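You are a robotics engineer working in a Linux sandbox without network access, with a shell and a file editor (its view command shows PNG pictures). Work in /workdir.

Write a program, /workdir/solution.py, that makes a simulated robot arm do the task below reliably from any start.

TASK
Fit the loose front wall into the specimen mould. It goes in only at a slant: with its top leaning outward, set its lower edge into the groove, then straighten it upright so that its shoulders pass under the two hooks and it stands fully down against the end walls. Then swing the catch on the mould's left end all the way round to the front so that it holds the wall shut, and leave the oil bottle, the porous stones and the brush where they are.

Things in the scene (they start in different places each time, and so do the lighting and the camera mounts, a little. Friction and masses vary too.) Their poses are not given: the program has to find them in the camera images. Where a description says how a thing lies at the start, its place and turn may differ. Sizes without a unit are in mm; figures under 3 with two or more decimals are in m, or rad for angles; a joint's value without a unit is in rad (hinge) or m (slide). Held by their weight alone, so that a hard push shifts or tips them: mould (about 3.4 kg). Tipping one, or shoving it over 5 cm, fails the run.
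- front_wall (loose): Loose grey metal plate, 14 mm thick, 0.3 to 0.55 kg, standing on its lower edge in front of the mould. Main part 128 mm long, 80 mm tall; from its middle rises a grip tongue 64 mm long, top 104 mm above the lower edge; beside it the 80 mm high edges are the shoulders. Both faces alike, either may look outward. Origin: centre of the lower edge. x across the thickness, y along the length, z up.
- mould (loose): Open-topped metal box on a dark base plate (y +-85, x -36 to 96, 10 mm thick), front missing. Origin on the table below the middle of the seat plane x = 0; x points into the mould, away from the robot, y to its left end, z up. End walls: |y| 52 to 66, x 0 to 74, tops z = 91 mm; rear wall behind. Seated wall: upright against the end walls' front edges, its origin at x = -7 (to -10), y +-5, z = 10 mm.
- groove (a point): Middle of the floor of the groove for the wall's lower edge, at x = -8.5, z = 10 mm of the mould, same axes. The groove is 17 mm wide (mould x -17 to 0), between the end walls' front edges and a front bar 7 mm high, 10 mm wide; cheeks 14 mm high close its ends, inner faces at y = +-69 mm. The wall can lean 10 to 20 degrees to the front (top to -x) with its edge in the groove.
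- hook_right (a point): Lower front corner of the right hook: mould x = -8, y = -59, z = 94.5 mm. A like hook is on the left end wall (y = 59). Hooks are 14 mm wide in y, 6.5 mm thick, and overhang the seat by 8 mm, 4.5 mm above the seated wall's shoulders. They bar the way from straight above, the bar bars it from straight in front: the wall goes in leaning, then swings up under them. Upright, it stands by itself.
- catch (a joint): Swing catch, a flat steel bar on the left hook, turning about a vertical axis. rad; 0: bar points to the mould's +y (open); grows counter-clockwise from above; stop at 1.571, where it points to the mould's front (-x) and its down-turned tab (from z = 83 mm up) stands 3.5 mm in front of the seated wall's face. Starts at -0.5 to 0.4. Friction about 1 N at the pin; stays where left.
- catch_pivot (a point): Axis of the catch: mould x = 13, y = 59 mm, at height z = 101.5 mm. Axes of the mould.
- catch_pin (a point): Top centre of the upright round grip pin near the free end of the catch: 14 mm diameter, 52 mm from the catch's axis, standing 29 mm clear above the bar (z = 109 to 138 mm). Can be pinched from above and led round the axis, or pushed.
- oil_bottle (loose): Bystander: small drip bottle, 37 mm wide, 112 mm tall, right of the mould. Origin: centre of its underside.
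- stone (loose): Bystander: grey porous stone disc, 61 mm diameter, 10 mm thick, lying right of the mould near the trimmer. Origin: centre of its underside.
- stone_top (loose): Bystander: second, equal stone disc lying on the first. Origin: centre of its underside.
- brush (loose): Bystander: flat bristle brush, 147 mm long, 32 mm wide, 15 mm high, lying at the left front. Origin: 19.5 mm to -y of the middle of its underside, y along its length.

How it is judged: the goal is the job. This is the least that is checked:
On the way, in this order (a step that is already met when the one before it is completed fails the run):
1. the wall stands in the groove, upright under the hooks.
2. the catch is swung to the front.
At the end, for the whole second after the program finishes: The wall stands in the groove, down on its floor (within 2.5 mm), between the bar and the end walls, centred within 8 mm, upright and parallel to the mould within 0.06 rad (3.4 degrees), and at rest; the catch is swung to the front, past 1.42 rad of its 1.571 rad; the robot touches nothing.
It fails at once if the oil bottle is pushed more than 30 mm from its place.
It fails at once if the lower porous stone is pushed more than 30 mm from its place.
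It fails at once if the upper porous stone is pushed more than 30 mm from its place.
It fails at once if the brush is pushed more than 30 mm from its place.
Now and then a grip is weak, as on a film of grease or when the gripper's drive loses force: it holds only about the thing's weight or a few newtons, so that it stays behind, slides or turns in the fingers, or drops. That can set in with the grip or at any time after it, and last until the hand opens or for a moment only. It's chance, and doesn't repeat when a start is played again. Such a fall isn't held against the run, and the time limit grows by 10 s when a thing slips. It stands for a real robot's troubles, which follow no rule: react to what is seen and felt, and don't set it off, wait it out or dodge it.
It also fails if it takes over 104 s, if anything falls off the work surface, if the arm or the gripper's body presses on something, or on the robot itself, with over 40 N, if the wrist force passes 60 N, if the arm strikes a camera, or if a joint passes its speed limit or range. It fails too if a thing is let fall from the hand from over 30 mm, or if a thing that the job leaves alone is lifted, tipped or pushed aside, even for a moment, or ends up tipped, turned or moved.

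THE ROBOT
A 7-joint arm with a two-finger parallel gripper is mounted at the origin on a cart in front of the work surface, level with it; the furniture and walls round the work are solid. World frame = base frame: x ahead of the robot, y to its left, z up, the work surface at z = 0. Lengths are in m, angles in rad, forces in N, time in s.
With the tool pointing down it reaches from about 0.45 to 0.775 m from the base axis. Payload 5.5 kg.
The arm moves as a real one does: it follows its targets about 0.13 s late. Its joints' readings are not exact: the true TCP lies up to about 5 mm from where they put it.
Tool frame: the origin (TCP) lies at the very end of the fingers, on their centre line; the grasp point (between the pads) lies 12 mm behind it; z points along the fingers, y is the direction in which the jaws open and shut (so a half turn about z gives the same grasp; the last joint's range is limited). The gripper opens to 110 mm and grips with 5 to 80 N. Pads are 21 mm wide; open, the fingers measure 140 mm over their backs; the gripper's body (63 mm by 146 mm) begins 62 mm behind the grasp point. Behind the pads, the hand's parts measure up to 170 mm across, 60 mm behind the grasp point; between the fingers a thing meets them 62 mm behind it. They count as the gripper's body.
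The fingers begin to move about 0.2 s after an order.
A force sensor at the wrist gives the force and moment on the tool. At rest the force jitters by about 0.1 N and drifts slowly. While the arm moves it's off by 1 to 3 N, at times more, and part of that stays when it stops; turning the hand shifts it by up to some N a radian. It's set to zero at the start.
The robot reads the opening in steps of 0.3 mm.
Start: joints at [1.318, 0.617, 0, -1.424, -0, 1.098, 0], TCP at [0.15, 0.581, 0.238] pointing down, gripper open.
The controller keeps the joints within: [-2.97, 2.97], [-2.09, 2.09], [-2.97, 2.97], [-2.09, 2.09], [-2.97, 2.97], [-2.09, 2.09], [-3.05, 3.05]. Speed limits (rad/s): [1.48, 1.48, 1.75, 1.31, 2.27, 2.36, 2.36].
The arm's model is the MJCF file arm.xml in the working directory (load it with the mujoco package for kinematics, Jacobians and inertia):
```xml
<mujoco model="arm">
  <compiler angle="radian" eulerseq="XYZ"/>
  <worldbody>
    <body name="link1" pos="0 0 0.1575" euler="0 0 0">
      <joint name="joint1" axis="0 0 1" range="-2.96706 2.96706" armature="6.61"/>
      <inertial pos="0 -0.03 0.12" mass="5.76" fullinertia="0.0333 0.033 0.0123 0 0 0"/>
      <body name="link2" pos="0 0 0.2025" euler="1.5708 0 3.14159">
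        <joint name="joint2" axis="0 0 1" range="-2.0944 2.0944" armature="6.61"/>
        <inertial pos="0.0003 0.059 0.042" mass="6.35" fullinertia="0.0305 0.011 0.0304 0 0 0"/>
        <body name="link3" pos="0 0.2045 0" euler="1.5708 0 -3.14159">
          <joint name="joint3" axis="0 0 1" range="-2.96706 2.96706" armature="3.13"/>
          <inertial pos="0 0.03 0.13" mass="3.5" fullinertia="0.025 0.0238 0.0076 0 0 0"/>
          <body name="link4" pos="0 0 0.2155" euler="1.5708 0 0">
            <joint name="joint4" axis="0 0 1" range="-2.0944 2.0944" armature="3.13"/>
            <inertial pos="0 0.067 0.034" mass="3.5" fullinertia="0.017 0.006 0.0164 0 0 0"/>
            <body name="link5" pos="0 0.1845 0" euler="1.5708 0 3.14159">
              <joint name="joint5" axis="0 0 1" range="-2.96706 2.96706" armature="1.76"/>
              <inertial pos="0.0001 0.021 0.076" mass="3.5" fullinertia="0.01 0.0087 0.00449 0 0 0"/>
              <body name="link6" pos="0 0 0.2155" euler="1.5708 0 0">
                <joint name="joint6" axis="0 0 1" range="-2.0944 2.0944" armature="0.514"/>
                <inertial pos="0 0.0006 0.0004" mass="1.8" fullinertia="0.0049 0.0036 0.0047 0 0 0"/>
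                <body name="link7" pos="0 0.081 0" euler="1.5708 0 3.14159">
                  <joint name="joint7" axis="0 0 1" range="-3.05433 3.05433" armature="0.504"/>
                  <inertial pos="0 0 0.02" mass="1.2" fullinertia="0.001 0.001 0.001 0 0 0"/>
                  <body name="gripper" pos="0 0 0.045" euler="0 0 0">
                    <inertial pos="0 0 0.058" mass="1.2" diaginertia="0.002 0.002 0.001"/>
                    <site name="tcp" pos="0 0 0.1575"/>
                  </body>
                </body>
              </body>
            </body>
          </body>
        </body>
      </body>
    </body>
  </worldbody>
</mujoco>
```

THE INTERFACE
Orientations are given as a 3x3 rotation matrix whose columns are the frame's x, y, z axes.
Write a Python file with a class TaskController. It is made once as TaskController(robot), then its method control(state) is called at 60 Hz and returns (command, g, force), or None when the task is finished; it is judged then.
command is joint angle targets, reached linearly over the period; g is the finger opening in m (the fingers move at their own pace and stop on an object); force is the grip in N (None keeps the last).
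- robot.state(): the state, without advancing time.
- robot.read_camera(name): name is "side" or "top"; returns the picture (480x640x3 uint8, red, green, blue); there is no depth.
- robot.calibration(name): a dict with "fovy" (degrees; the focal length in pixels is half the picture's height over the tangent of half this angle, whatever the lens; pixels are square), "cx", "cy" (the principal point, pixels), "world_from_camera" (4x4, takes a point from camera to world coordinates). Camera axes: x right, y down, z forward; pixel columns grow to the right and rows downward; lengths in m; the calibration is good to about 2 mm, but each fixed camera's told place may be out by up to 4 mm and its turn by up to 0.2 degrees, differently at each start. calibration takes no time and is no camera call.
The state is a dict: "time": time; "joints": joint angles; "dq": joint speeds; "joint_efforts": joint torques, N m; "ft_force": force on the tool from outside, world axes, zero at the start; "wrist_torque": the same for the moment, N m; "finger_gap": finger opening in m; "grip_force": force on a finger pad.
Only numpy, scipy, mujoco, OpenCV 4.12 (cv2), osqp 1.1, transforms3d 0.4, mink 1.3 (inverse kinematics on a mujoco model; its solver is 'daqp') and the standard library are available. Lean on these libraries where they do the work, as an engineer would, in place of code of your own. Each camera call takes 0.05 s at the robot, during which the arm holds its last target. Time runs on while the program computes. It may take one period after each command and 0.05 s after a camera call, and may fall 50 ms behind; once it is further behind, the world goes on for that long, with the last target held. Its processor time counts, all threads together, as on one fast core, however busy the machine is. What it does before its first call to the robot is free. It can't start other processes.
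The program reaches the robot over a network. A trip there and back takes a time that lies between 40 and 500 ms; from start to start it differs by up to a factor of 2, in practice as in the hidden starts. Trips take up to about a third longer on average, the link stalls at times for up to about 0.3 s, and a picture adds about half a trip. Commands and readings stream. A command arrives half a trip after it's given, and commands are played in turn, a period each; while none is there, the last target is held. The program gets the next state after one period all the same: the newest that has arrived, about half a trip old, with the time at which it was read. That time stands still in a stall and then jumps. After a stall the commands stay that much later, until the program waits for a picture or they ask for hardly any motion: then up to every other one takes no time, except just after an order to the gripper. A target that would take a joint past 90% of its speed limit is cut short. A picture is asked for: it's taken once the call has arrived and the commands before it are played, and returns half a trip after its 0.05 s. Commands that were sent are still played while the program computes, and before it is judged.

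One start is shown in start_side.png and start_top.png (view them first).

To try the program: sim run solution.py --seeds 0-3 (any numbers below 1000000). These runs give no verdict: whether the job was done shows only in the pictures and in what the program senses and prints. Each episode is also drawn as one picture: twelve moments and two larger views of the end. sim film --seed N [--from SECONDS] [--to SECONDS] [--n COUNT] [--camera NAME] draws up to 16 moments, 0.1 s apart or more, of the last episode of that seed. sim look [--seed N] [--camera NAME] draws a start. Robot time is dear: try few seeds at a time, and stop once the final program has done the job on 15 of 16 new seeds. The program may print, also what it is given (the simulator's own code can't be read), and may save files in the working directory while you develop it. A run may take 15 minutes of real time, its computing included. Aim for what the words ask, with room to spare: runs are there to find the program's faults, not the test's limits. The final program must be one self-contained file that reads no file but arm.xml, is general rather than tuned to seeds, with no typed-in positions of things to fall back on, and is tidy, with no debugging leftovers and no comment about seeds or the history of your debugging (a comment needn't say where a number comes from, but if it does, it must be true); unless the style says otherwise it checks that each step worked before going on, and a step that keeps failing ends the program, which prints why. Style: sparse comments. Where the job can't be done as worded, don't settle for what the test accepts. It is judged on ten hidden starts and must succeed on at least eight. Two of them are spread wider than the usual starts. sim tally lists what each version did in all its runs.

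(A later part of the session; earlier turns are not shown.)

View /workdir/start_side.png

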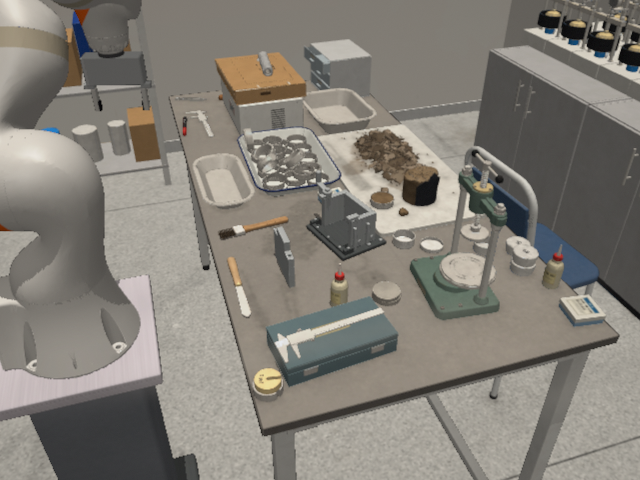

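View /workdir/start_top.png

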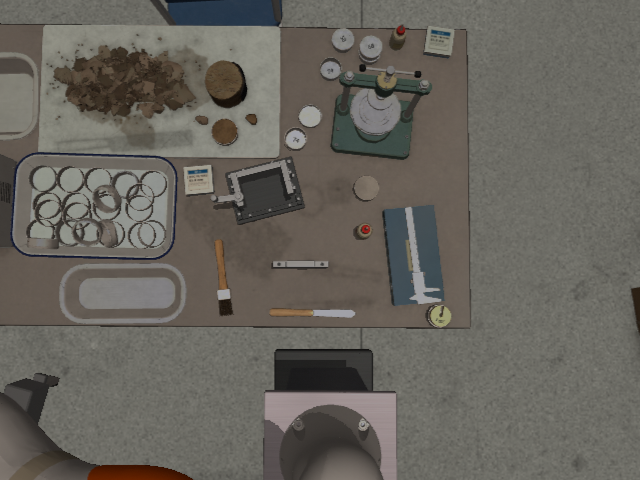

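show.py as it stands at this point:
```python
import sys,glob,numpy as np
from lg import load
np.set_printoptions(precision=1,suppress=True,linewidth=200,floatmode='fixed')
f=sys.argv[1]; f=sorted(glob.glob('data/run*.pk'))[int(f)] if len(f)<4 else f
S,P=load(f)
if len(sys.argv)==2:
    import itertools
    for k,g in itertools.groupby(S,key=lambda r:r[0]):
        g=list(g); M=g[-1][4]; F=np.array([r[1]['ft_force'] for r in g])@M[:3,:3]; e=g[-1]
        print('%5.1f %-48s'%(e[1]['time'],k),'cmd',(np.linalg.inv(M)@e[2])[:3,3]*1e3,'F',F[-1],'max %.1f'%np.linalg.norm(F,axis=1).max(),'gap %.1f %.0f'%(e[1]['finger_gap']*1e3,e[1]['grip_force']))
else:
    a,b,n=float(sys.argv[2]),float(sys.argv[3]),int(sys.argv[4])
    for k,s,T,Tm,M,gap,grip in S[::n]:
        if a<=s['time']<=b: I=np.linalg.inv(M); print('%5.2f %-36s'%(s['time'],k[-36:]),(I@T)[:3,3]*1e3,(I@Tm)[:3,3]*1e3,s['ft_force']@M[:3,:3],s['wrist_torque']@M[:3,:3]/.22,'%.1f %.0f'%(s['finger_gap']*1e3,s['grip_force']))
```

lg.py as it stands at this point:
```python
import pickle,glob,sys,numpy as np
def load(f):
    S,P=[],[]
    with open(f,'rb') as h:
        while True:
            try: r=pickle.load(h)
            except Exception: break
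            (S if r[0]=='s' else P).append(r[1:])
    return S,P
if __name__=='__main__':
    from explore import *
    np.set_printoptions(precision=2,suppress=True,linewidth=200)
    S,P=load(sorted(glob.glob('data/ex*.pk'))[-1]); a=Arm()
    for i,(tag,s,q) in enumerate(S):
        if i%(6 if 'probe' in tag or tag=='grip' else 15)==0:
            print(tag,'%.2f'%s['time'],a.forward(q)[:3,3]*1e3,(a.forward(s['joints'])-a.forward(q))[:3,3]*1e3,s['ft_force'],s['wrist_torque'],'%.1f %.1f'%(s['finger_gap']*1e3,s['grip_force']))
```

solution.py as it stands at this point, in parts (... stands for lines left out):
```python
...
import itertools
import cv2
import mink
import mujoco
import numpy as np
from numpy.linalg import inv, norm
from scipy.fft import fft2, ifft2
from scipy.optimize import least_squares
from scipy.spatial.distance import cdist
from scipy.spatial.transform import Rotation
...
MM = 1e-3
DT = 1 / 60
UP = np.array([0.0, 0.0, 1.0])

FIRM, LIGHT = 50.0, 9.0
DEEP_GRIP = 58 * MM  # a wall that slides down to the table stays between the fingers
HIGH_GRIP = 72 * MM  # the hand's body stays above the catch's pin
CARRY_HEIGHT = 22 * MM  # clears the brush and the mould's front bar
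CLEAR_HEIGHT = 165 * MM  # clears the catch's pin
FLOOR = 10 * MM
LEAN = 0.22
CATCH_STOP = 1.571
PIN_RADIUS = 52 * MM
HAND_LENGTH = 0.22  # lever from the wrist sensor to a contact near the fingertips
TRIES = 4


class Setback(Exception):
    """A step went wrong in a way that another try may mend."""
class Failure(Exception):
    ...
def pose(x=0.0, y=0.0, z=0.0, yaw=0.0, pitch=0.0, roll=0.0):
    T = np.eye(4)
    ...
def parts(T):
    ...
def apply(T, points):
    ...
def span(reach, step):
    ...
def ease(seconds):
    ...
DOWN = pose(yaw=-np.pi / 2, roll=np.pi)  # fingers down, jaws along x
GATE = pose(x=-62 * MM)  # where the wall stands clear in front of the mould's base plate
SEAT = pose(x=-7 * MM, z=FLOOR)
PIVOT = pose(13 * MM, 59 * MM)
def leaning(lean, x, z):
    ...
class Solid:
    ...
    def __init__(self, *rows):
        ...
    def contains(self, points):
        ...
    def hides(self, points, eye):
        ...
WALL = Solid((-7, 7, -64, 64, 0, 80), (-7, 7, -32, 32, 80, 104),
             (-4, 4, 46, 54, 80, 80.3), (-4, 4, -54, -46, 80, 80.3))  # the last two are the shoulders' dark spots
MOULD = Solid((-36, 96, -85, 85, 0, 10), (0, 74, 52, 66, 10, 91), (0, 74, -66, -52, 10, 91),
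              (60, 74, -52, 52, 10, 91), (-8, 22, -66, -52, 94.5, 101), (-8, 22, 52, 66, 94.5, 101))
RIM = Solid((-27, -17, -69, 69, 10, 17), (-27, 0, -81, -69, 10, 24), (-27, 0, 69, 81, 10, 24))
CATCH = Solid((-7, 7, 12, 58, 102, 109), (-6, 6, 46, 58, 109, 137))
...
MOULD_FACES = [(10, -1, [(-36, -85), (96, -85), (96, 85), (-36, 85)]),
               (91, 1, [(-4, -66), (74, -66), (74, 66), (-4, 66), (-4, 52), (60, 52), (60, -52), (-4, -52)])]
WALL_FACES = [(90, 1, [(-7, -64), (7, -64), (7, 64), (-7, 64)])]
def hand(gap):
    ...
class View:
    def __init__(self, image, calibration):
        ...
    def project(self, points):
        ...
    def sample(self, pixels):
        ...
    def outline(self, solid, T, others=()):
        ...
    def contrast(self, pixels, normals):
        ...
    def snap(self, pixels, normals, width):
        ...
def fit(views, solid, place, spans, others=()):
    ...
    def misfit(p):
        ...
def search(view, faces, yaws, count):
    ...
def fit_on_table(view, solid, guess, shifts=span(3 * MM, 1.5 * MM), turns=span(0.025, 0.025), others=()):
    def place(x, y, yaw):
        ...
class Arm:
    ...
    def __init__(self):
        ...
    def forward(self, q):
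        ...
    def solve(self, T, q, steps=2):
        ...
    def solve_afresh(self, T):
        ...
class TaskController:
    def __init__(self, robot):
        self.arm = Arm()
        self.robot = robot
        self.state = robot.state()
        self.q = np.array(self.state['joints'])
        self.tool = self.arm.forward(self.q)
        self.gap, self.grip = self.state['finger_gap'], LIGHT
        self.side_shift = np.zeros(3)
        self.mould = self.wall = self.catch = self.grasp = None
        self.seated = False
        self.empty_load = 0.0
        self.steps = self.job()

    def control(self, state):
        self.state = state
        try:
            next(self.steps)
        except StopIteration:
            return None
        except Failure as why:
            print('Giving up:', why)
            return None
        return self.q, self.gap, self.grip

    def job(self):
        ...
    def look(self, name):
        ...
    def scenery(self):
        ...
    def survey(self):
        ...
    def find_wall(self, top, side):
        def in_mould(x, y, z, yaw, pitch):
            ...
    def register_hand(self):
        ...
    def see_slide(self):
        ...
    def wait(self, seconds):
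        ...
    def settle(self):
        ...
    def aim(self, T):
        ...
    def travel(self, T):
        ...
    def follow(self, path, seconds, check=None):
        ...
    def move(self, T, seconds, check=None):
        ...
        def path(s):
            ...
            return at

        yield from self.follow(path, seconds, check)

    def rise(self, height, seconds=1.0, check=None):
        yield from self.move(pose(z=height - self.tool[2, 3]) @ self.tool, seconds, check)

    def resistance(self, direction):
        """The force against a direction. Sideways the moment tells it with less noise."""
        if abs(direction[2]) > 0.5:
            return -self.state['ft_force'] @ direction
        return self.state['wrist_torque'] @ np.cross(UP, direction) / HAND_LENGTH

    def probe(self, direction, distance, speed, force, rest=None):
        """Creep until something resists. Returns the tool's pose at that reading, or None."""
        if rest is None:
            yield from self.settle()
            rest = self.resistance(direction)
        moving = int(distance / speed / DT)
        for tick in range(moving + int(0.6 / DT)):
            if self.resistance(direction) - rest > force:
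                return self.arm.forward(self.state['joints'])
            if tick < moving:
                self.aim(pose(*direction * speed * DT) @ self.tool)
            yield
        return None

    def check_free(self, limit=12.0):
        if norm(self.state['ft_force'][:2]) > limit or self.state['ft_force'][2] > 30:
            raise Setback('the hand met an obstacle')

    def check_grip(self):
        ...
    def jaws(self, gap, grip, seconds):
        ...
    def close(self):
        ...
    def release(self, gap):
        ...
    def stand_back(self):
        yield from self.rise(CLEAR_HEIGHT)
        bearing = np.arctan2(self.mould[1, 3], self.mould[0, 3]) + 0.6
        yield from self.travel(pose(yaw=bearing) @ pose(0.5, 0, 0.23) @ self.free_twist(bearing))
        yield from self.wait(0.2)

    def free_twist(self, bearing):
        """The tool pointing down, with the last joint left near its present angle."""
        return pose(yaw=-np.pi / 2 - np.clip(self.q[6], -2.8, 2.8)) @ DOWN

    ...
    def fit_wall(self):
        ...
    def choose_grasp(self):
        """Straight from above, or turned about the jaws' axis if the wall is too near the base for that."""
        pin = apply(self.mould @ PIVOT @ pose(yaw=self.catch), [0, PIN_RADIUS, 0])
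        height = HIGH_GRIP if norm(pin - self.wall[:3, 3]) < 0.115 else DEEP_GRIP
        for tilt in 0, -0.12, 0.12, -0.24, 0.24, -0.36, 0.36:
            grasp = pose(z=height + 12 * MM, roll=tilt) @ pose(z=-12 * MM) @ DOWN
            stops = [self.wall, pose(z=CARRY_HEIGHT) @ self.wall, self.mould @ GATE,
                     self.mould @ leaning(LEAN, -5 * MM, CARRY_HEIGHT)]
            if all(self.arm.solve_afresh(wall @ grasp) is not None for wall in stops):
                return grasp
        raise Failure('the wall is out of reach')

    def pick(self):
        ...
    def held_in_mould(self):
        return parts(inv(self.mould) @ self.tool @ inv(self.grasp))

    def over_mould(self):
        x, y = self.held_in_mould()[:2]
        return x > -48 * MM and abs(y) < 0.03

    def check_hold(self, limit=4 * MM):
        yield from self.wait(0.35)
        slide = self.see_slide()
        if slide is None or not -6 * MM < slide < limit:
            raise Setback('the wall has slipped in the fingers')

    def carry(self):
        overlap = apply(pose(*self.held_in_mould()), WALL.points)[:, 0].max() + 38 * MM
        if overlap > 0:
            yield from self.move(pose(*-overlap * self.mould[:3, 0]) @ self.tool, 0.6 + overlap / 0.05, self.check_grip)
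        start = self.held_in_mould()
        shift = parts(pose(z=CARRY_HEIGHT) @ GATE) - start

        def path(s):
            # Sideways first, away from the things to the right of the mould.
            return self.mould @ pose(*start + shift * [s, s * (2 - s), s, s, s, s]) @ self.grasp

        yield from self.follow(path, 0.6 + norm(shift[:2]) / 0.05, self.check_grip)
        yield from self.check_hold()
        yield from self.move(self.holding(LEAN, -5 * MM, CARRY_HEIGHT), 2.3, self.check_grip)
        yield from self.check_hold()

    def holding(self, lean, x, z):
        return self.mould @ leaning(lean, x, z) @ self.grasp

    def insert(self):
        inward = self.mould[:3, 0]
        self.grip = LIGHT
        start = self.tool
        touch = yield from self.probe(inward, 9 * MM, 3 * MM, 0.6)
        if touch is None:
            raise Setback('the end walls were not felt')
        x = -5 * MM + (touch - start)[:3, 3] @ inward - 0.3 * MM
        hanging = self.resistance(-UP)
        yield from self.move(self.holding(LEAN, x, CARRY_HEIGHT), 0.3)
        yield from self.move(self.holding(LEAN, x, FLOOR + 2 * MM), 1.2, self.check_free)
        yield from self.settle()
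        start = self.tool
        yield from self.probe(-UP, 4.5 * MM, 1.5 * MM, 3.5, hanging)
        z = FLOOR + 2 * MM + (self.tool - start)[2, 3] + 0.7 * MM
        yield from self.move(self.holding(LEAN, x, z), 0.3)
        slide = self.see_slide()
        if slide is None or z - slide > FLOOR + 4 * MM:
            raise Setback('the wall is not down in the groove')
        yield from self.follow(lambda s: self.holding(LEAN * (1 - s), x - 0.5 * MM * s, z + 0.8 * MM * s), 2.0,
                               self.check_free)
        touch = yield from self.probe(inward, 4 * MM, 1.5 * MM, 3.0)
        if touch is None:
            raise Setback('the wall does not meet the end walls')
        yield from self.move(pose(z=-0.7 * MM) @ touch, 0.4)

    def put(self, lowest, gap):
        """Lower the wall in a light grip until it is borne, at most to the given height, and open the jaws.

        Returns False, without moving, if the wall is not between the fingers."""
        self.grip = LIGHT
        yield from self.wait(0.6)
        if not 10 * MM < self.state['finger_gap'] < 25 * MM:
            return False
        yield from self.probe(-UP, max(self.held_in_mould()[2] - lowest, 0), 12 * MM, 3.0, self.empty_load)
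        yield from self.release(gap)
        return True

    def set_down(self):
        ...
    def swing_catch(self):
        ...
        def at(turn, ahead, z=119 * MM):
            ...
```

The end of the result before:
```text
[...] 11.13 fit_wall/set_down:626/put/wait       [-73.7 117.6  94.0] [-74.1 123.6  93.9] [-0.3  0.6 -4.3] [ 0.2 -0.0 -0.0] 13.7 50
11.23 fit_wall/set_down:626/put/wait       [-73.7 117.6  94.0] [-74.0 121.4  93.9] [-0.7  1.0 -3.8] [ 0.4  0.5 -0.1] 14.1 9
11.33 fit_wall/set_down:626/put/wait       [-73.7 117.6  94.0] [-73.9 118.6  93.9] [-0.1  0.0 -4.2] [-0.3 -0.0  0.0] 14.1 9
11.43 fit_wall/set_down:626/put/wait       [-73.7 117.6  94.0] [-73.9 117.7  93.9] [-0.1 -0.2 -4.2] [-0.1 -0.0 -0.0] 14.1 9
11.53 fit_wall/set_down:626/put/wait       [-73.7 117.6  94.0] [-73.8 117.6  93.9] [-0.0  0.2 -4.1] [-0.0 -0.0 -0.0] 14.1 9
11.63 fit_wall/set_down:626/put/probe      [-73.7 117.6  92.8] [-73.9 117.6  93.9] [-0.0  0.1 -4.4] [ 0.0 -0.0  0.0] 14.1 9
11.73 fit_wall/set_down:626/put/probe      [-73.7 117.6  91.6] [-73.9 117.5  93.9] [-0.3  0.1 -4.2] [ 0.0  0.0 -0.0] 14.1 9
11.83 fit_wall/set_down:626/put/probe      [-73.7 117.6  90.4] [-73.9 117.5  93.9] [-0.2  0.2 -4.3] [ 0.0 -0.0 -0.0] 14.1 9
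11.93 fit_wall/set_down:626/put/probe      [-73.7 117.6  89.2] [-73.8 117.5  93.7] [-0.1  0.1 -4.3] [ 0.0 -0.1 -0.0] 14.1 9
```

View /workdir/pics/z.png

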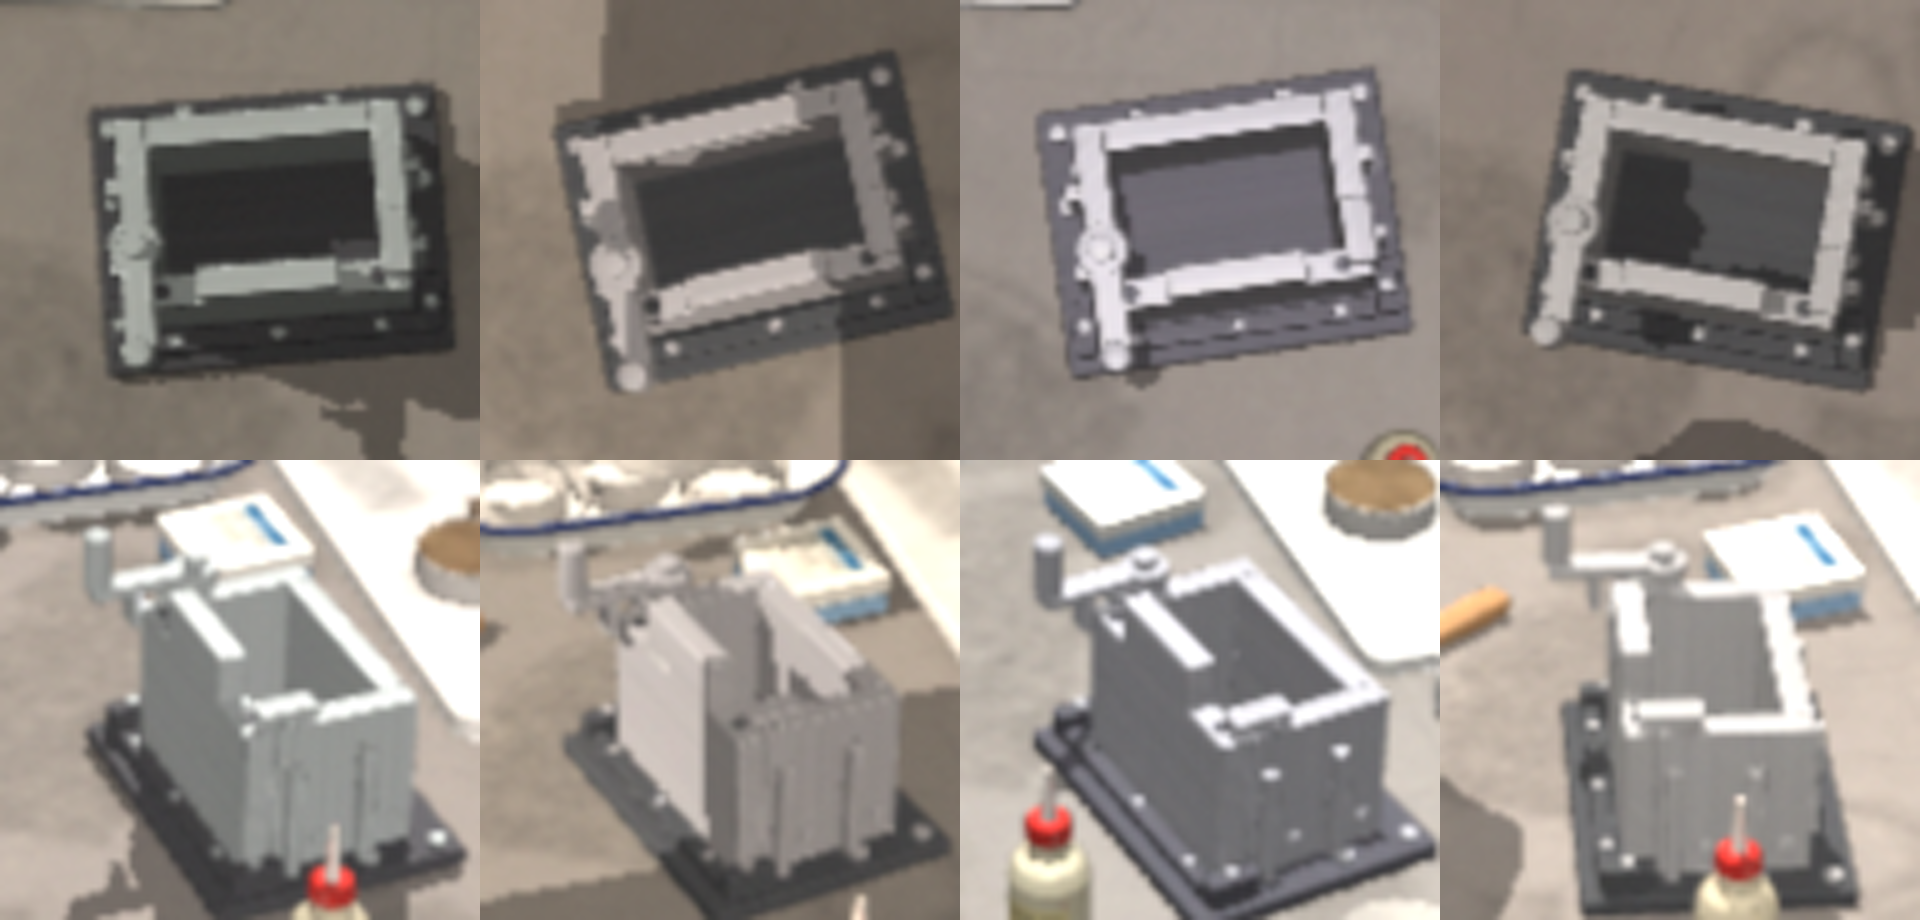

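```bash
cd /workdir; python show.py data/run1799220364181074.pk 17.3 17.6 1; python - <<'E'
import glob,numpy as np
from lg import load
from solution import *
for f in sorted(glob.glob('data/run*.pk'))[5:]:
    S,P=load(f); out=[]
    import itertools
    for k,g in itertools.groupby(S,key=lambda r:r[0]):
        g=list(g)
        if 'insert' in k and k.endswith('probe') or ('catch' in k and k.endswith('probe')):
            M=g[-1][4]; e=parts(inv(M)@g[-1][3])*1e3; out.append('[%.1f %.1f %.1f]'%tuple(e[:3]))
    print(f[-10:],*out[-4:])
E
```

```text
17.30 fit_wall/insert:590/probe/settle     [-24.5  -0.0  80.1] [-24.6  -0.1  80.0] [ 0.4 -0.0 -3.9] [ 0.1  2.3 -0.0] 13.7 50
17.32 fit_wall/insert:590/probe/settle     [-24.5  -0.0  80.1] [-24.6  -0.1  80.0] [ 0.2 -0.3 -4.0] [ 0.1  2.3 -0.0] 13.7 50
17.33 fit_wall/insert:590/probe            [-24.4   0.0  80.1] [-24.6  -0.1  80.0] [ 0.3 -0.4 -3.9] [ 0.1  2.3 -0.1] 13.7 50
17.35 fit_wall/insert:590/probe            [-24.4   0.0  80.1] [-24.6  -0.1  80.0] [ 0.5 -0.2 -3.9] [ 0.0  2.3 -0.1] 13.7 50
17.37 fit_wall/insert:590/probe            [-24.3   0.0  80.1] [-24.6  -0.1  80.0] [ 0.4 -0.3 -3.9] [0.0 2.4 0.0] 13.7 50
17.38 fit_wall/insert:590/probe            [-24.3   0.0  80.1] [-24.6  -0.1  80.0] [ 0.7  0.4 -4.0] [0.3 2.7 0.3] 14.1 9
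17.40 fit_wall/insert:595/move/follow      [-24.3   0.0  80.1] [-24.6  -0.1  80.0] [ 0.1 -0.4 -4.0] [0.0 2.9 0.3] 14.1 9
17.42 fit_wall/insert:595/move/follow      [-24.3  -0.0  80.1] [-24.6  -0.1  80.0] [ 0.1 -0.4 -4.0] [-0.0  2.5  0.1] 14.1 9
17.43 fit_wall/insert:595/move/follow      [-24.3   0.0  80.1] [-24.6  -0.1  80.0] [ 0.2 -0.2 -4.0] [-0.0  2.2 -0.0] 14.1 9
17.45 fit_wall/insert:595/move/follow      [-24.4   0.0  80.1] [-24.6  -0.1  80.0] [ 0.4  0.0 -3.9] [ 0.0  2.3 -0.1] 14.1 9
17.47 fit_wall/insert:595/move/follow      [-24.4   0.0  80.1] [-24.6  -0.1  80.0] [ 0.3 -0.1 -3.9] [ 0.1  2.3 -0.1] 14.1 9
17.48 fit_wall/insert:595/move/follow      [-24.4   0.0  80.1] [-24.6  -0.1  80.0] [ 0.5 -0.0 -4.0] [ 0.1  2.3 -0.1] 14.1 9
17.50 fit_wall/insert:595/move/follow      [-24.5   0.0  80.1] [-24.6  -0.1  80.0] [ 0.3 -0.1 -3.9] [ 0.1  2.3 -0.0] 14.1 9
17.52 fit_wall/insert:595/move/follow      [-24.5   0.0  80.1] [-24.6  -0.1  80.0] [ 0.4 -0.2 -3.8] [ 0.1  2.3 -0.0] 14.1 9
17.53 fit_wall/insert:595/move/follow      [-24.6   0.0  80.1] [-24.6  -0.1  80.0] [ 0.4 -0.1 -4.0] [ 0.0  2.4 -0.0] 14.1 9
17.55 fit_wall/insert:595/move/follow      [-24.6   0.0  80.1] [-24.6  -0.1  80.0] [ 0.3 -0.2 -4.0] [ 0.0  2.4 -0.0] 14.1 9
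17.57 fit_wall/insert:595/move/follow      [-24.7   0.0  80.1] [-24.6  -0.1  80.0] [ 0.4 -0.3 -4.0] [ 0.0  2.3 -0.0] 14.1 9
17.58 fit_wall/insert:595/move/follow      [-24.7   0.0  80.1] [-24.6  -0.1  80.0] [ 0.4 -0.1 -4.0] [ 0.1  2.4 -0.0] 14.1 9
17.60 fit_wall/insert:595/move/follow      [-24.8   0.0  80.1] [-24.6  -0.1  80.0] [ 0.2 -0.0 -3.8] [ 0.1  2.3 -0.0] 14.1 9
7229788.pk [-20.0 -0.0 80.0] [-20.4 -0.0 68.2] [-7.5 -0.0 68.9] [-39.5 52.1 119.0]
7305275.pk [-20.8 -0.1 79.9] [-21.2 -0.1 68.3] [-8.2 -0.0 68.9] [-39.5 51.7 119.0]
7305282.pk [-21.0 -0.1 79.9] [-20.4 0.3 66.4] [-19.2 -0.1 80.0] [-19.6 -0.1 68.0]
7348821.pk [-20.4 -0.1 80.0] [-20.7 -0.0 68.3] [-8.1 -0.0 68.7] [-39.5 50.5 119.0]
8523835.pk [-20.3 -0.0 80.0] [-20.7 -0.0 68.0] [-7.7 -0.0 68.5] [-39.5 51.7 119.0]
0484206.pk [-19.2 -0.1 79.9] [-19.6 -0.0 68.0] [-6.7 -0.1 68.5] [-39.5 51.4 119.0]
1431204.pk [-19.5 -0.0 80.1] [-19.8 0.0 65.6] [-7.4 -0.0 67.0] [-39.5 51.0 119.0]
3483703.pk [-20.5 -4.2 80.7] [-20.9 -4.2 68.9] [-7.8 -4.3 69.4] [-39.5 51.2 119.0]
3294687.pk
3538529.pk [-19.1 -0.0 79.9] [-19.6 -0.0 68.3] [-6.7 -0.0 68.7] [-39.5 51.8 119.0]
3597965.pk [-21.0 -0.0 80.0] [-21.4 0.0 68.1] [-8.2 -0.0 68.5] [-39.5 52.5 119.0]
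3980839.pk [-21.8 0.0 93.6] [-22.3 0.0 81.6] [-6.3 -0.0 82.6] [-39.6 51.4 119.0]
4181074.pk [-24.6 -0.1 80.0] [-21.2 -0.1 80.0] [-7.9 -0.1 71.3] [-39.5 50.3 119.0]
```

```bash
cd /workdir; python - <<'E'
s=open('solution.py').read()
def rep(a,b):
    global s
    assert s.count(a)==1,a
    s=s.replace(a,b)
rep("import itertools\n","import itertools\nfrom collections import deque\n")
rep("""        self.state = robot.state()
""","""        self.state = robot.state()
        self.recent = deque([self.state] * 7, maxlen=7)
""")
rep("""        self.state = state
        try:""","""        self.state = state
        self.recent.append(state)
        try:""")
rep("""            return -self.state['ft_force'] @ direction
        return self.state['wrist_torque'] @ np.cross(UP, direction) / HAND_LENGTH
""","""            return -self.felt('ft_force') @ direction
        return self.felt('wrist_torque') @ np.cross(UP, direction) / HAND_LENGTH
""")
rep("""    def resistance(self""","""    def felt(self, key):
        return np.median([state[key] for state in self.recent], axis=0)

    def resistance(self""")
rep("return self.arm.forward(self.state['joints'])\n            if tick < moving","return self.arm.forward(self.recent[3]['joints'])\n            if tick < moving")
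rep("""        if norm(self.state['ft_force'][:2]) > limit or self.state['ft_force'][2] > 30:""","""        force = self.felt('ft_force')
        if norm(force[:2]) > limit or force[2] > 35:""")
rep("def check_hold(self, limit=4 * MM):","def check_hold(self, limit):")
rep("""/ 0.05, self.check_grip)
        yield from self.check_hold()""","""/ 0.05, self.check_grip)
        yield from self.check_hold(4.5 * MM)""")
rep("""2.3, self.check_grip)
        yield from self.check_hold()""","""2.3, self.check_grip)
        yield from self.check_hold(8 * MM)""")
a=s.index("    def insert(self)"); b=s.index("    def put(self")
s=s[:a]+'''    def insert(self):
        """Feel for the end walls, go down along them to the groove's floor, and straighten under the hooks."""
        inward = self.mould[:3, 0]
        self.grip = LIGHT
        start = self.tool
        touch = yield from self.probe(inward, 9 * MM, 3 * MM, 0.7)
        if touch is None:
            raise Setback('the end walls were not felt')
        x = -STANDOFF + (touch - start)[:3, 3] @ inward - 0.3 * MM
        hanging = self.resistance(-UP)
        yield from self.move(self.holding(LEAN, x, CARRY_HEIGHT), 0.3)
        yield from self.move(self.holding(LEAN, x, FLOOR + 2 * MM), 1.2, self.check_free)
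        yield from self.settle()

        start = self.tool
        yield from self.probe(-UP, 4.5 * MM, 1.5 * MM, 3.5, hanging)
        z = FLOOR + 2.7 * MM + (self.tool - start)[2, 3]
        yield from self.move(self.holding(LEAN, x, z), 0.3)
        if abs(z - FLOOR) > 1.5 * MM:
            slide = self.see_slide()
            if slide is None or not -6 * MM < z - slide - FLOOR < 4 * MM:
                raise Setback('the wall is not down in the groove')

        yield from self.follow(lambda s: self.holding(LEAN * (1 - s), x - 0.5 * MM * s, z + 0.8 * MM * s), 2.0,
                               self.check_free)
        touch = yield from self.probe(inward, 4.5 * MM, 1.5 * MM, 3.0)
        if touch is None:
            raise Setback('the wall does not meet the end walls')
        yield from self.move(pose(z=-0.7 * MM) @ touch, 0.4)

'''+s[b:]
s=s.replace("LEAN, -5 * MM, CARRY_HEIGHT","LEAN, -STANDOFF, CARRY_HEIGHT")
rep("LEAN = 0.22\n","LEAN = 0.22\nSTANDOFF = 5 * MM  # from the end walls, before feeling for them\n")
rep("""        yield from self.travel(pose(yaw=bearing) @ pose(0.5, 0, 0.23) @ self.free_twist(bearing))
        yield from self.wait(0.2)

    def free_twist(self, bearing):
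        \"\"\"The tool pointing down, with the last joint left near its present angle.\"\"\"
        return pose(yaw=-np.pi / 2 - np.clip(self.q[6], -2.8, 2.8)) @ DOWN
""","""        twist = -np.pi / 2 - np.clip(self.q[6], -2.8, 2.8)
        yield from self.travel(pose(yaw=bearing) @ pose(0.5, 0, 0.23, twist) @ DOWN)
        yield from self.wait(0.2)
""")
open('solution.py','w').write(s)
E
sed -n '255,700p' solution.py; awk 'length>120' solution.py
```

```text
        return pose(*self.offset) @ self.config.get_transform_frame_to_world('tcp', 'site').as_matrix()

    def solve(self, T, q, steps=2):
        self.config.update(q)
        self.task.set_target(mink.SE3.from_matrix(pose(*-self.offset) @ T))
        for _ in range(steps):
            v = mink.solve_ik(self.config, [self.task, self.elbow], 1.0, 'daqp', damping=1e-6, limits=self.limits)
            self.config.integrate_inplace(v / max(1.0, np.abs(v).max() / 0.3), 1.0)
        return self.config.q.copy()

    def solve_afresh(self, T):
        """Joints for a far pose, or None if it is out of reach."""
        bearing = np.arctan2(T[1, 3], T[0, 3])
        twist = (np.arctan2(T[1, 0], -T[0, 0]) + bearing + np.pi) % (2 * np.pi) - np.pi
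        q = self.solve(T, np.array([bearing, 0.7, 0, -1.6, 0, 0.85, np.clip(twist, -3, 3)]), 15)
        return q if np.abs(self.forward(q) - T).max() < 0.5 * MM else None


class TaskController:
    def __init__(self, robot):
        self.arm = Arm()
        self.robot = robot
        self.state = robot.state()
        self.recent = deque([self.state] * 7, maxlen=7)
        self.q = np.array(self.state['joints'])
        self.tool = self.arm.forward(self.q)
        self.gap, self.grip = self.state['finger_gap'], LIGHT
        self.side_shift = np.zeros(3)
        self.mould = self.wall = self.catch = self.grasp = None
        self.seated = False
        self.empty_load = 0.0
        self.steps = self.job()

    def control(self, state):
        self.state = state
        self.recent.append(state)
        try:
            next(self.steps)
        except StopIteration:
            return None
        except Failure as why:
            print('Giving up:', why)
            return None
        return self.q, self.gap, self.grip

    def job(self):
        self.survey()
        yield from self.register_hand()
        for _ in range(TRIES):
            yield from self.fit_wall()
            yield from self.stand_back()
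            self.survey()
            if self.seated:
                break
        else:
            raise Failure('the wall would not go into its seat')
        for _ in range(TRIES):
            yield from self.swing_catch()
            yield from self.stand_back()
            self.survey()
            if self.catch > CATCH_STOP - 0.08:
                break
        else:
            raise Failure('the catch would not swing to the front')
        if not self.seated:
            raise Failure('the wall has left its seat')
        print('The wall is seated and the catch is shut.')

    # Seeing

    def look(self, name):
        view = View(self.robot.read_camera(name), self.robot.calibration(name))
        if name == 'side':
            view.T[:3, 3] += self.side_shift
        return view

    def scenery(self):
        return [(MOULD, self.mould), (RIM, self.mould)]

    def survey(self):
        """Find the mould, the wall and the catch while the arm is out of the way."""
        top, side = self.look('top'), self.look('side')
        front = [(WALL, self.mould @ SEAT)] if self.grasp is not None else []
        self.mould, score = max((fit_on_table(top, MOULD, guess, others=front)
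                                 for guess in search(top, MOULD_FACES, span(1.0, 0.05), 2)), key=lambda f: f[1])
        if score < 0.45:
            raise Failure('the mould cannot be found')
        if self.grasp is None:
            from_side, score = fit_on_table(side, MOULD, self.mould, span(24 * MM, 2 * MM), [0])
            if score < 0.4:
                raise Failure('the two cameras do not agree about the mould')
            self.side_shift = (self.mould - from_side)[:3, 3]
            side.T[:3, 3] += self.side_shift
        self.find_wall(top, side)
        (self.catch,), score = fit([top], CATCH, lambda turn: self.mould @ PIVOT @ pose(yaw=turn),
                                   [np.arange(-0.8, 1.65, 0.02)])
        if score < 0.3:
            raise Failure('the catch cannot be found')

    def find_wall(self, top, side):
        def in_mould(x, y, z, yaw, pitch):
            return self.mould @ SEAT @ pose(x, y, z, yaw, pitch)

        best = 0.0
        if self.grasp is not None:
            spans = [np.array([-5, -2.5, 0]) * MM, span(6 * MM, 3 * MM), np.array([0, 3.5, 7]) * MM, [0],
                     span(0.08, 0.04)]
            params, best = fit([top, side], WALL, in_mould, spans, self.scenery())
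            self.wall = in_mould(*params)
        if best < 0.65:
            for guess in search(top, WALL_FACES, parts(self.mould)[3] + span(1.55, 0.05), 16):
                if MOULD.contains(apply(inv(self.mould) @ guess, [5 * MM * UP]))[0]:
                    continue
                wall, top_score = fit_on_table(top, WALL, guess)
                if top_score > best:
                    score = min(top_score, fit_on_table(side, WALL, wall, others=self.scenery())[1])
                    if score > best:
                        best, self.wall = score, wall
        if best < 0.5:
            raise Failure('no standing wall can be found')
        x, y, z, yaw, pitch, _ = parts(inv(self.mould @ SEAT) @ self.wall)
        self.seated = (abs(x) < 4 * MM and abs(y) < 7 * MM and -5 * MM < z < 2.5 * MM
                       and max(abs(yaw), abs(pitch)) < 0.045)

    def register_hand(self):
        """Show the hand to both cameras to learn how far they and the joints disagree."""
        self.gap = 60 * MM
        x, y = self.wall[:2, 3]
        yield from self.travel(pose(x + 0.03, y - 0.02, CLEAR_HEIGHT + 0.015, roll=-0.8) @ DOWN)
        yield from self.wait(0.4)
        axes, shifts = [], []
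        for view in self.look('top'), self.look('side'):
            across = np.linalg.svd([self.tool[:3, 3] - view.T[:3, 3]])[2][1:]
            shift, score = fit([view], hand(self.gap), lambda *p: pose(*(p @ across)) @ self.tool,
                               [span(16 * MM, 1.6 * MM)] * 2)
            if score < 0.4:
                raise Failure('the hand cannot be found in the pictures')
            axes.append(across)
            shifts.append(shift)
        self.arm.offset = np.linalg.lstsq(np.vstack(axes), np.hstack(shifts), rcond=None)[0]
        self.tool = self.arm.forward(self.q)

    def see_slide(self):
        """How far the wall has slid down in the fingers, from the dark spot on its near shoulder; None if unseen."""
        view = self.look('side')
        slides, xs = np.meshgrid(np.arange(-18, 27, 0.5), span(3, 0.5))
        spots = np.c_[xs.ravel(), np.full(xs.size, -50), 80 - slides.ravel()]
        ring = np.array([(0, 0, 0), (4.5, 0, 0), (-4.5, 0, 0), (0, 8, 0), (0, -8, 0)])
        grey = view.sample(view.project(apply(self.tool @ inv(self.grasp), (spots[:, None] + ring) * MM))).mean(2)
        darkness = 1 - grey[:, 0] / np.maximum(grey[:, 1:].min(1), 1)
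        return slides.ravel()[darkness.argmax()] * MM if darkness.max() > 0.08 else None

    # Moving and feeling

    def wait(self, seconds):
        for _ in range(int(seconds / DT)):
            yield

    def settle(self):
        """Wait until the readings have caught up with the commands."""
        for tick in range(int(1.5 / DT)):
            lag = norm((self.arm.forward(self.state['joints']) - self.tool)[:3, 3])
            if tick * DT > 0.3 and lag < 0.3 * MM:
                return
            if tick * DT > 0.8 and np.abs(self.state['dq']).max() < 0.005:
                return
            yield

    def aim(self, T):
        self.tool = T
        self.q = self.arm.solve(T, self.q)

    def travel(self, T):
        """Move in joint space, above the things on the table."""
        start, goal = self.q, self.arm.solve_afresh(T)
        if goal is None:
            raise Failure('a pose is out of reach')
        for s in ease(max(1.0, np.max(np.abs(goal - start) / [0.6, 0.5, 0.6, 0.5, 0.9, 0.9, 1.2]))):
            self.q = start + s * (goal - start)
            yield
        self.tool = T

    def follow(self, path, seconds, check=None):
        for s in ease(seconds):
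            self.aim(path(s))
            yield
            if check:
                check()

    def move(self, T, seconds, check=None):
        start = self.tool
        turn = Rotation.from_matrix(T[:3, :3] @ start[:3, :3].T).as_rotvec()

        def path(s):
            at = start + s * (T - start)
            at[:3, :3] = Rotation.from_rotvec(s * turn).as_matrix() @ start[:3, :3]
            return at

        yield from self.follow(path, seconds, check)

    def rise(self, height, seconds=1.0, check=None):
        yield from self.move(pose(z=height - self.tool[2, 3]) @ self.tool, seconds, check)

    def felt(self, key):
        return np.median([state[key] for state in self.recent], axis=0)

    def resistance(self, direction):
        """The force against a direction. Sideways the moment tells it with less noise."""
        if abs(direction[2]) > 0.5:
            return -self.felt('ft_force') @ direction
        return self.felt('wrist_torque') @ np.cross(UP, direction) / HAND_LENGTH

    def probe(self, direction, distance, speed, force, rest=None):
        """Creep until something resists. Returns the tool's pose at that reading, or None."""
        if rest is None:
            yield from self.settle()
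            rest = self.resistance(direction)
        moving = int(distance / speed / DT)
        for tick in range(moving + int(0.6 / DT)):
            if self.resistance(direction) - rest > force:
                return self.arm.forward(self.recent[3]['joints'])
            if tick < moving:
                self.aim(pose(*direction * speed * DT) @ self.tool)
            yield
        return None

    def check_free(self, limit=12.0):
        force = self.felt('ft_force')
        if norm(force[:2]) > limit or force[2] > 35:
            raise Setback('the hand met an obstacle')

    def check_grip(self):
        if self.state['grip_force'] < 0.9 * FIRM or abs(self.state['finger_gap'] - 14 * MM) > 1.5 * MM:
            raise Setback('the grip has failed')
        self.check_free(6.0)

    def jaws(self, gap, grip, seconds):
        start, self.grip = max(self.gap, 12 * MM), grip
        for s in ease(seconds):
            self.gap = start + s * (gap - start)
            yield

    def close(self):
        yield from self.jaws(12 * MM, FIRM, 0.5)
        self.gap = 0.0
        for _ in range(int(1.5 / DT)):
            yield
            if self.state['grip_force'] > 0.95 * FIRM and self.state['finger_gap'] < 15 * MM:
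                break
        yield from self.wait(0.1)

    def release(self, gap):
        yield from self.jaws(gap, LIGHT, 0.3)
        for _ in range(int(2.0 / DT)):
            if self.state['finger_gap'] > gap - 3 * MM:
                return
            yield
        raise Failure('the hand does not open')

    def stand_back(self):
        yield from self.rise(CLEAR_HEIGHT)
        bearing = np.arctan2(self.mould[1, 3], self.mould[0, 3]) + 0.6
        twist = -np.pi / 2 - np.clip(self.q[6], -2.8, 2.8)
        yield from self.travel(pose(yaw=bearing) @ pose(0.5, 0, 0.23, twist) @ DOWN)
        yield from self.wait(0.2)

    # The wall

    def fit_wall(self):
        try:
            yield from self.pick()
            yield from self.carry()
            yield from self.insert()
            yield from self.release(30 * MM)
        except Setback as why:
            print(f"{self.state['time']:.1f} s: {why}; starting again from the table")
            yield from self.set_down()

    def choose_grasp(self):
        """Straight from above, or turned about the jaws' axis if the wall is too near the base for that."""
        pin = apply(self.mould @ PIVOT @ pose(yaw=self.catch), [0, PIN_RADIUS, 0])
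        height = HIGH_GRIP if norm(pin - self.wall[:3, 3]) < 0.115 else DEEP_GRIP
        for tilt in 0, -0.12, 0.12, -0.24, 0.24, -0.36, 0.36:
            grasp = pose(z=height + 12 * MM, roll=tilt) @ pose(z=-12 * MM) @ DOWN
            stops = [self.wall, pose(z=CARRY_HEIGHT) @ self.wall, self.mould @ GATE,
                     self.mould @ leaning(LEAN, -STANDOFF, CARRY_HEIGHT)]
            if all(self.arm.solve_afresh(wall @ grasp) is not None for wall in stops):
                return grasp
        raise Failure('the wall is out of reach')

    def pick(self):
        self.grasp = self.choose_grasp()
        self.gap = 36 * MM
        yield from self.travel(self.wall @ pose(z=CLEAR_HEIGHT - self.grasp[2, 3]) @ self.grasp)
        yield from self.move(self.wall @ self.grasp, 1.5, self.check_free)
        yield from self.settle()
        self.empty_load = self.resistance(-UP)
        yield from self.close()
        self.check_grip()
        if self.over_mould():
            raise Setback('the wall is not in its seat')
        yield from self.rise(self.tool[2, 3] + CARRY_HEIGHT, 0.8, self.check_grip)
        yield from self.check_hold(6 * MM)

    def held_in_mould(self):
        return parts(inv(self.mould) @ self.tool @ inv(self.grasp))

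    def over_mould(self):
        x, y = self.held_in_mould()[:2]
        return x > -48 * MM and abs(y) < 0.03

    def check_hold(self, limit):
        yield from self.wait(0.35)
        slide = self.see_slide()
        if slide is None or not -6 * MM < slide < limit:
            raise Setback('the wall has slipped in the fingers')

    def carry(self):
        overlap = apply(pose(*self.held_in_mould()), WALL.points)[:, 0].max() + 38 * MM
        if overlap > 0:
            yield from self.move(pose(*-overlap * self.mould[:3, 0]) @ self.tool, 0.6 + overlap / 0.05, self.check_grip)
        start = self.held_in_mould()
        shift = parts(pose(z=CARRY_HEIGHT) @ GATE) - start

        def path(s):
            # Sideways first, away from the things to the right of the mould.
            return self.mould @ pose(*start + shift * [s, s * (2 - s), s, s, s, s]) @ self.grasp

        yield from self.follow(path, 0.6 + norm(shift[:2]) / 0.05, self.check_grip)
        yield from self.check_hold(4.5 * MM)
        yield from self.move(self.holding(LEAN, -STANDOFF, CARRY_HEIGHT), 2.3, self.check_grip)
        yield from self.check_hold(8 * MM)

    def holding(self, lean, x, z):
        return self.mould @ leaning(lean, x, z) @ self.grasp

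    def insert(self):
        """Feel for the end walls, go down along them to the groove's floor, and straighten under the hooks."""
        inward = self.mould[:3, 0]
        self.grip = LIGHT
        start = self.tool
        touch = yield from self.probe(inward, 9 * MM, 3 * MM, 0.7)
        if touch is None:
            raise Setback('the end walls were not felt')
        x = -STANDOFF + (touch - start)[:3, 3] @ inward - 0.3 * MM
        hanging = self.resistance(-UP)
        yield from self.move(self.holding(LEAN, x, CARRY_HEIGHT), 0.3)
        yield from self.move(self.holding(LEAN, x, FLOOR + 2 * MM), 1.2, self.check_free)
        yield from self.settle()

        start = self.tool
        yield from self.probe(-UP, 4.5 * MM, 1.5 * MM, 3.5, hanging)
        z = FLOOR + 2.7 * MM + (self.tool - start)[2, 3]
        yield from self.move(self.holding(LEAN, x, z), 0.3)
        if abs(z - FLOOR) > 1.5 * MM:
            slide = self.see_slide()
            if slide is None or not -6 * MM < z - slide - FLOOR < 4 * MM:
                raise Setback('the wall is not down in the groove')

        yield from self.follow(lambda s: self.holding(LEAN * (1 - s), x - 0.5 * MM * s, z + 0.8 * MM * s), 2.0,
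                               self.check_free)
        touch = yield from self.probe(inward, 4.5 * MM, 1.5 * MM, 3.0)
        if touch is None:
            raise Setback('the wall does not meet the end walls')
        yield from self.move(pose(z=-0.7 * MM) @ touch, 0.4)

    def put(self, lowest, gap):
        """Lower the wall in a light grip until it is borne, at most to the given height, and open the jaws.

        Returns False, without moving, if the wall is not between the fingers."""
        self.grip = LIGHT
        yield from self.wait(0.6)
        if not 10 * MM < self.state['finger_gap'] < 25 * MM:
            return False
        yield from self.probe(-UP, max(self.held_in_mould()[2] - lowest, 0), 12 * MM, 3.0, self.empty_load)
        yield from self.release(gap)
        return True

    def set_down(self):
        if not self.over_mould():
            yield from self.put(-2 * MM, 30 * MM)
        elif (yield from self.put(FLOOR - 2 * MM, 21 * MM)):
            yield from self.close()
            x, y, z = self.held_in_mould()[:3]
            yield from self.move(self.mould @ pose(x - MM, y, z + 2 * MM, pitch=-LEAN) @ self.grasp, 1.0)
            yield from self.rise(self.tool[2, 3] + CARRY_HEIGHT, 0.8)
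            yield from self.move(self.mould @ pose(z=z + CARRY_HEIGHT) @ GATE @ self.grasp, 1.5)
            # The new grip is deeper than the first if the wall stood on the bar or a cheek.
            yield from self.put(-16 * MM, 30 * MM)

    # The catch

    def swing_catch(self):
        """Set the open jaws round the pin and lead it to the stop with the trailing finger."""
        self.gap, self.grip = 30 * MM, 5.0
        lead = self.gap / 2 - 7 * MM

        def at(turn, ahead, z=119 * MM):
            return self.mould @ PIVOT @ pose(yaw=turn) @ pose(-ahead, PIN_RADIUS, z, yaw=flip) @ DOWN

        start, end = self.catch, max(self.catch, CATCH_STOP - 0.08)
        for flip in 0, np.pi:
            ends = [self.arm.solve_afresh(at(turn, 0)) for turn in (start, CATCH_STOP)]
            if all(q is not None for q in ends) and abs(ends[1][6] - ends[0][6]) < np.pi:
                break
        else:
            raise Failure('the catch is out of reach')
        yield from self.travel(at(start, 0, CLEAR_HEIGHT))
        try:
            yield from self.move(at(start, 0), 1.2, self.check_free)
            yield from self.move(at(start, lead), 0.5, self.check_free)
            yield from self.follow(lambda s: at(start + s * (end - start), lead), 0.5 + 1.8 * (end - start),
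                                   self.check_free)
            yield from self.probe(-self.mould[:3, 1], 9 * MM, 2 * MM, 3.0)
        except Setback as why:
            print(f"{self.state['time']:.1f} s: {why} at the catch")
        back = self.tool[:3, :3] @ DOWN[:3, :3].T @ pose(yaw=flip)[:3, 0]
        yield from self.move(pose(*back * 5 * MM) @ self.tool, 0.5)
```

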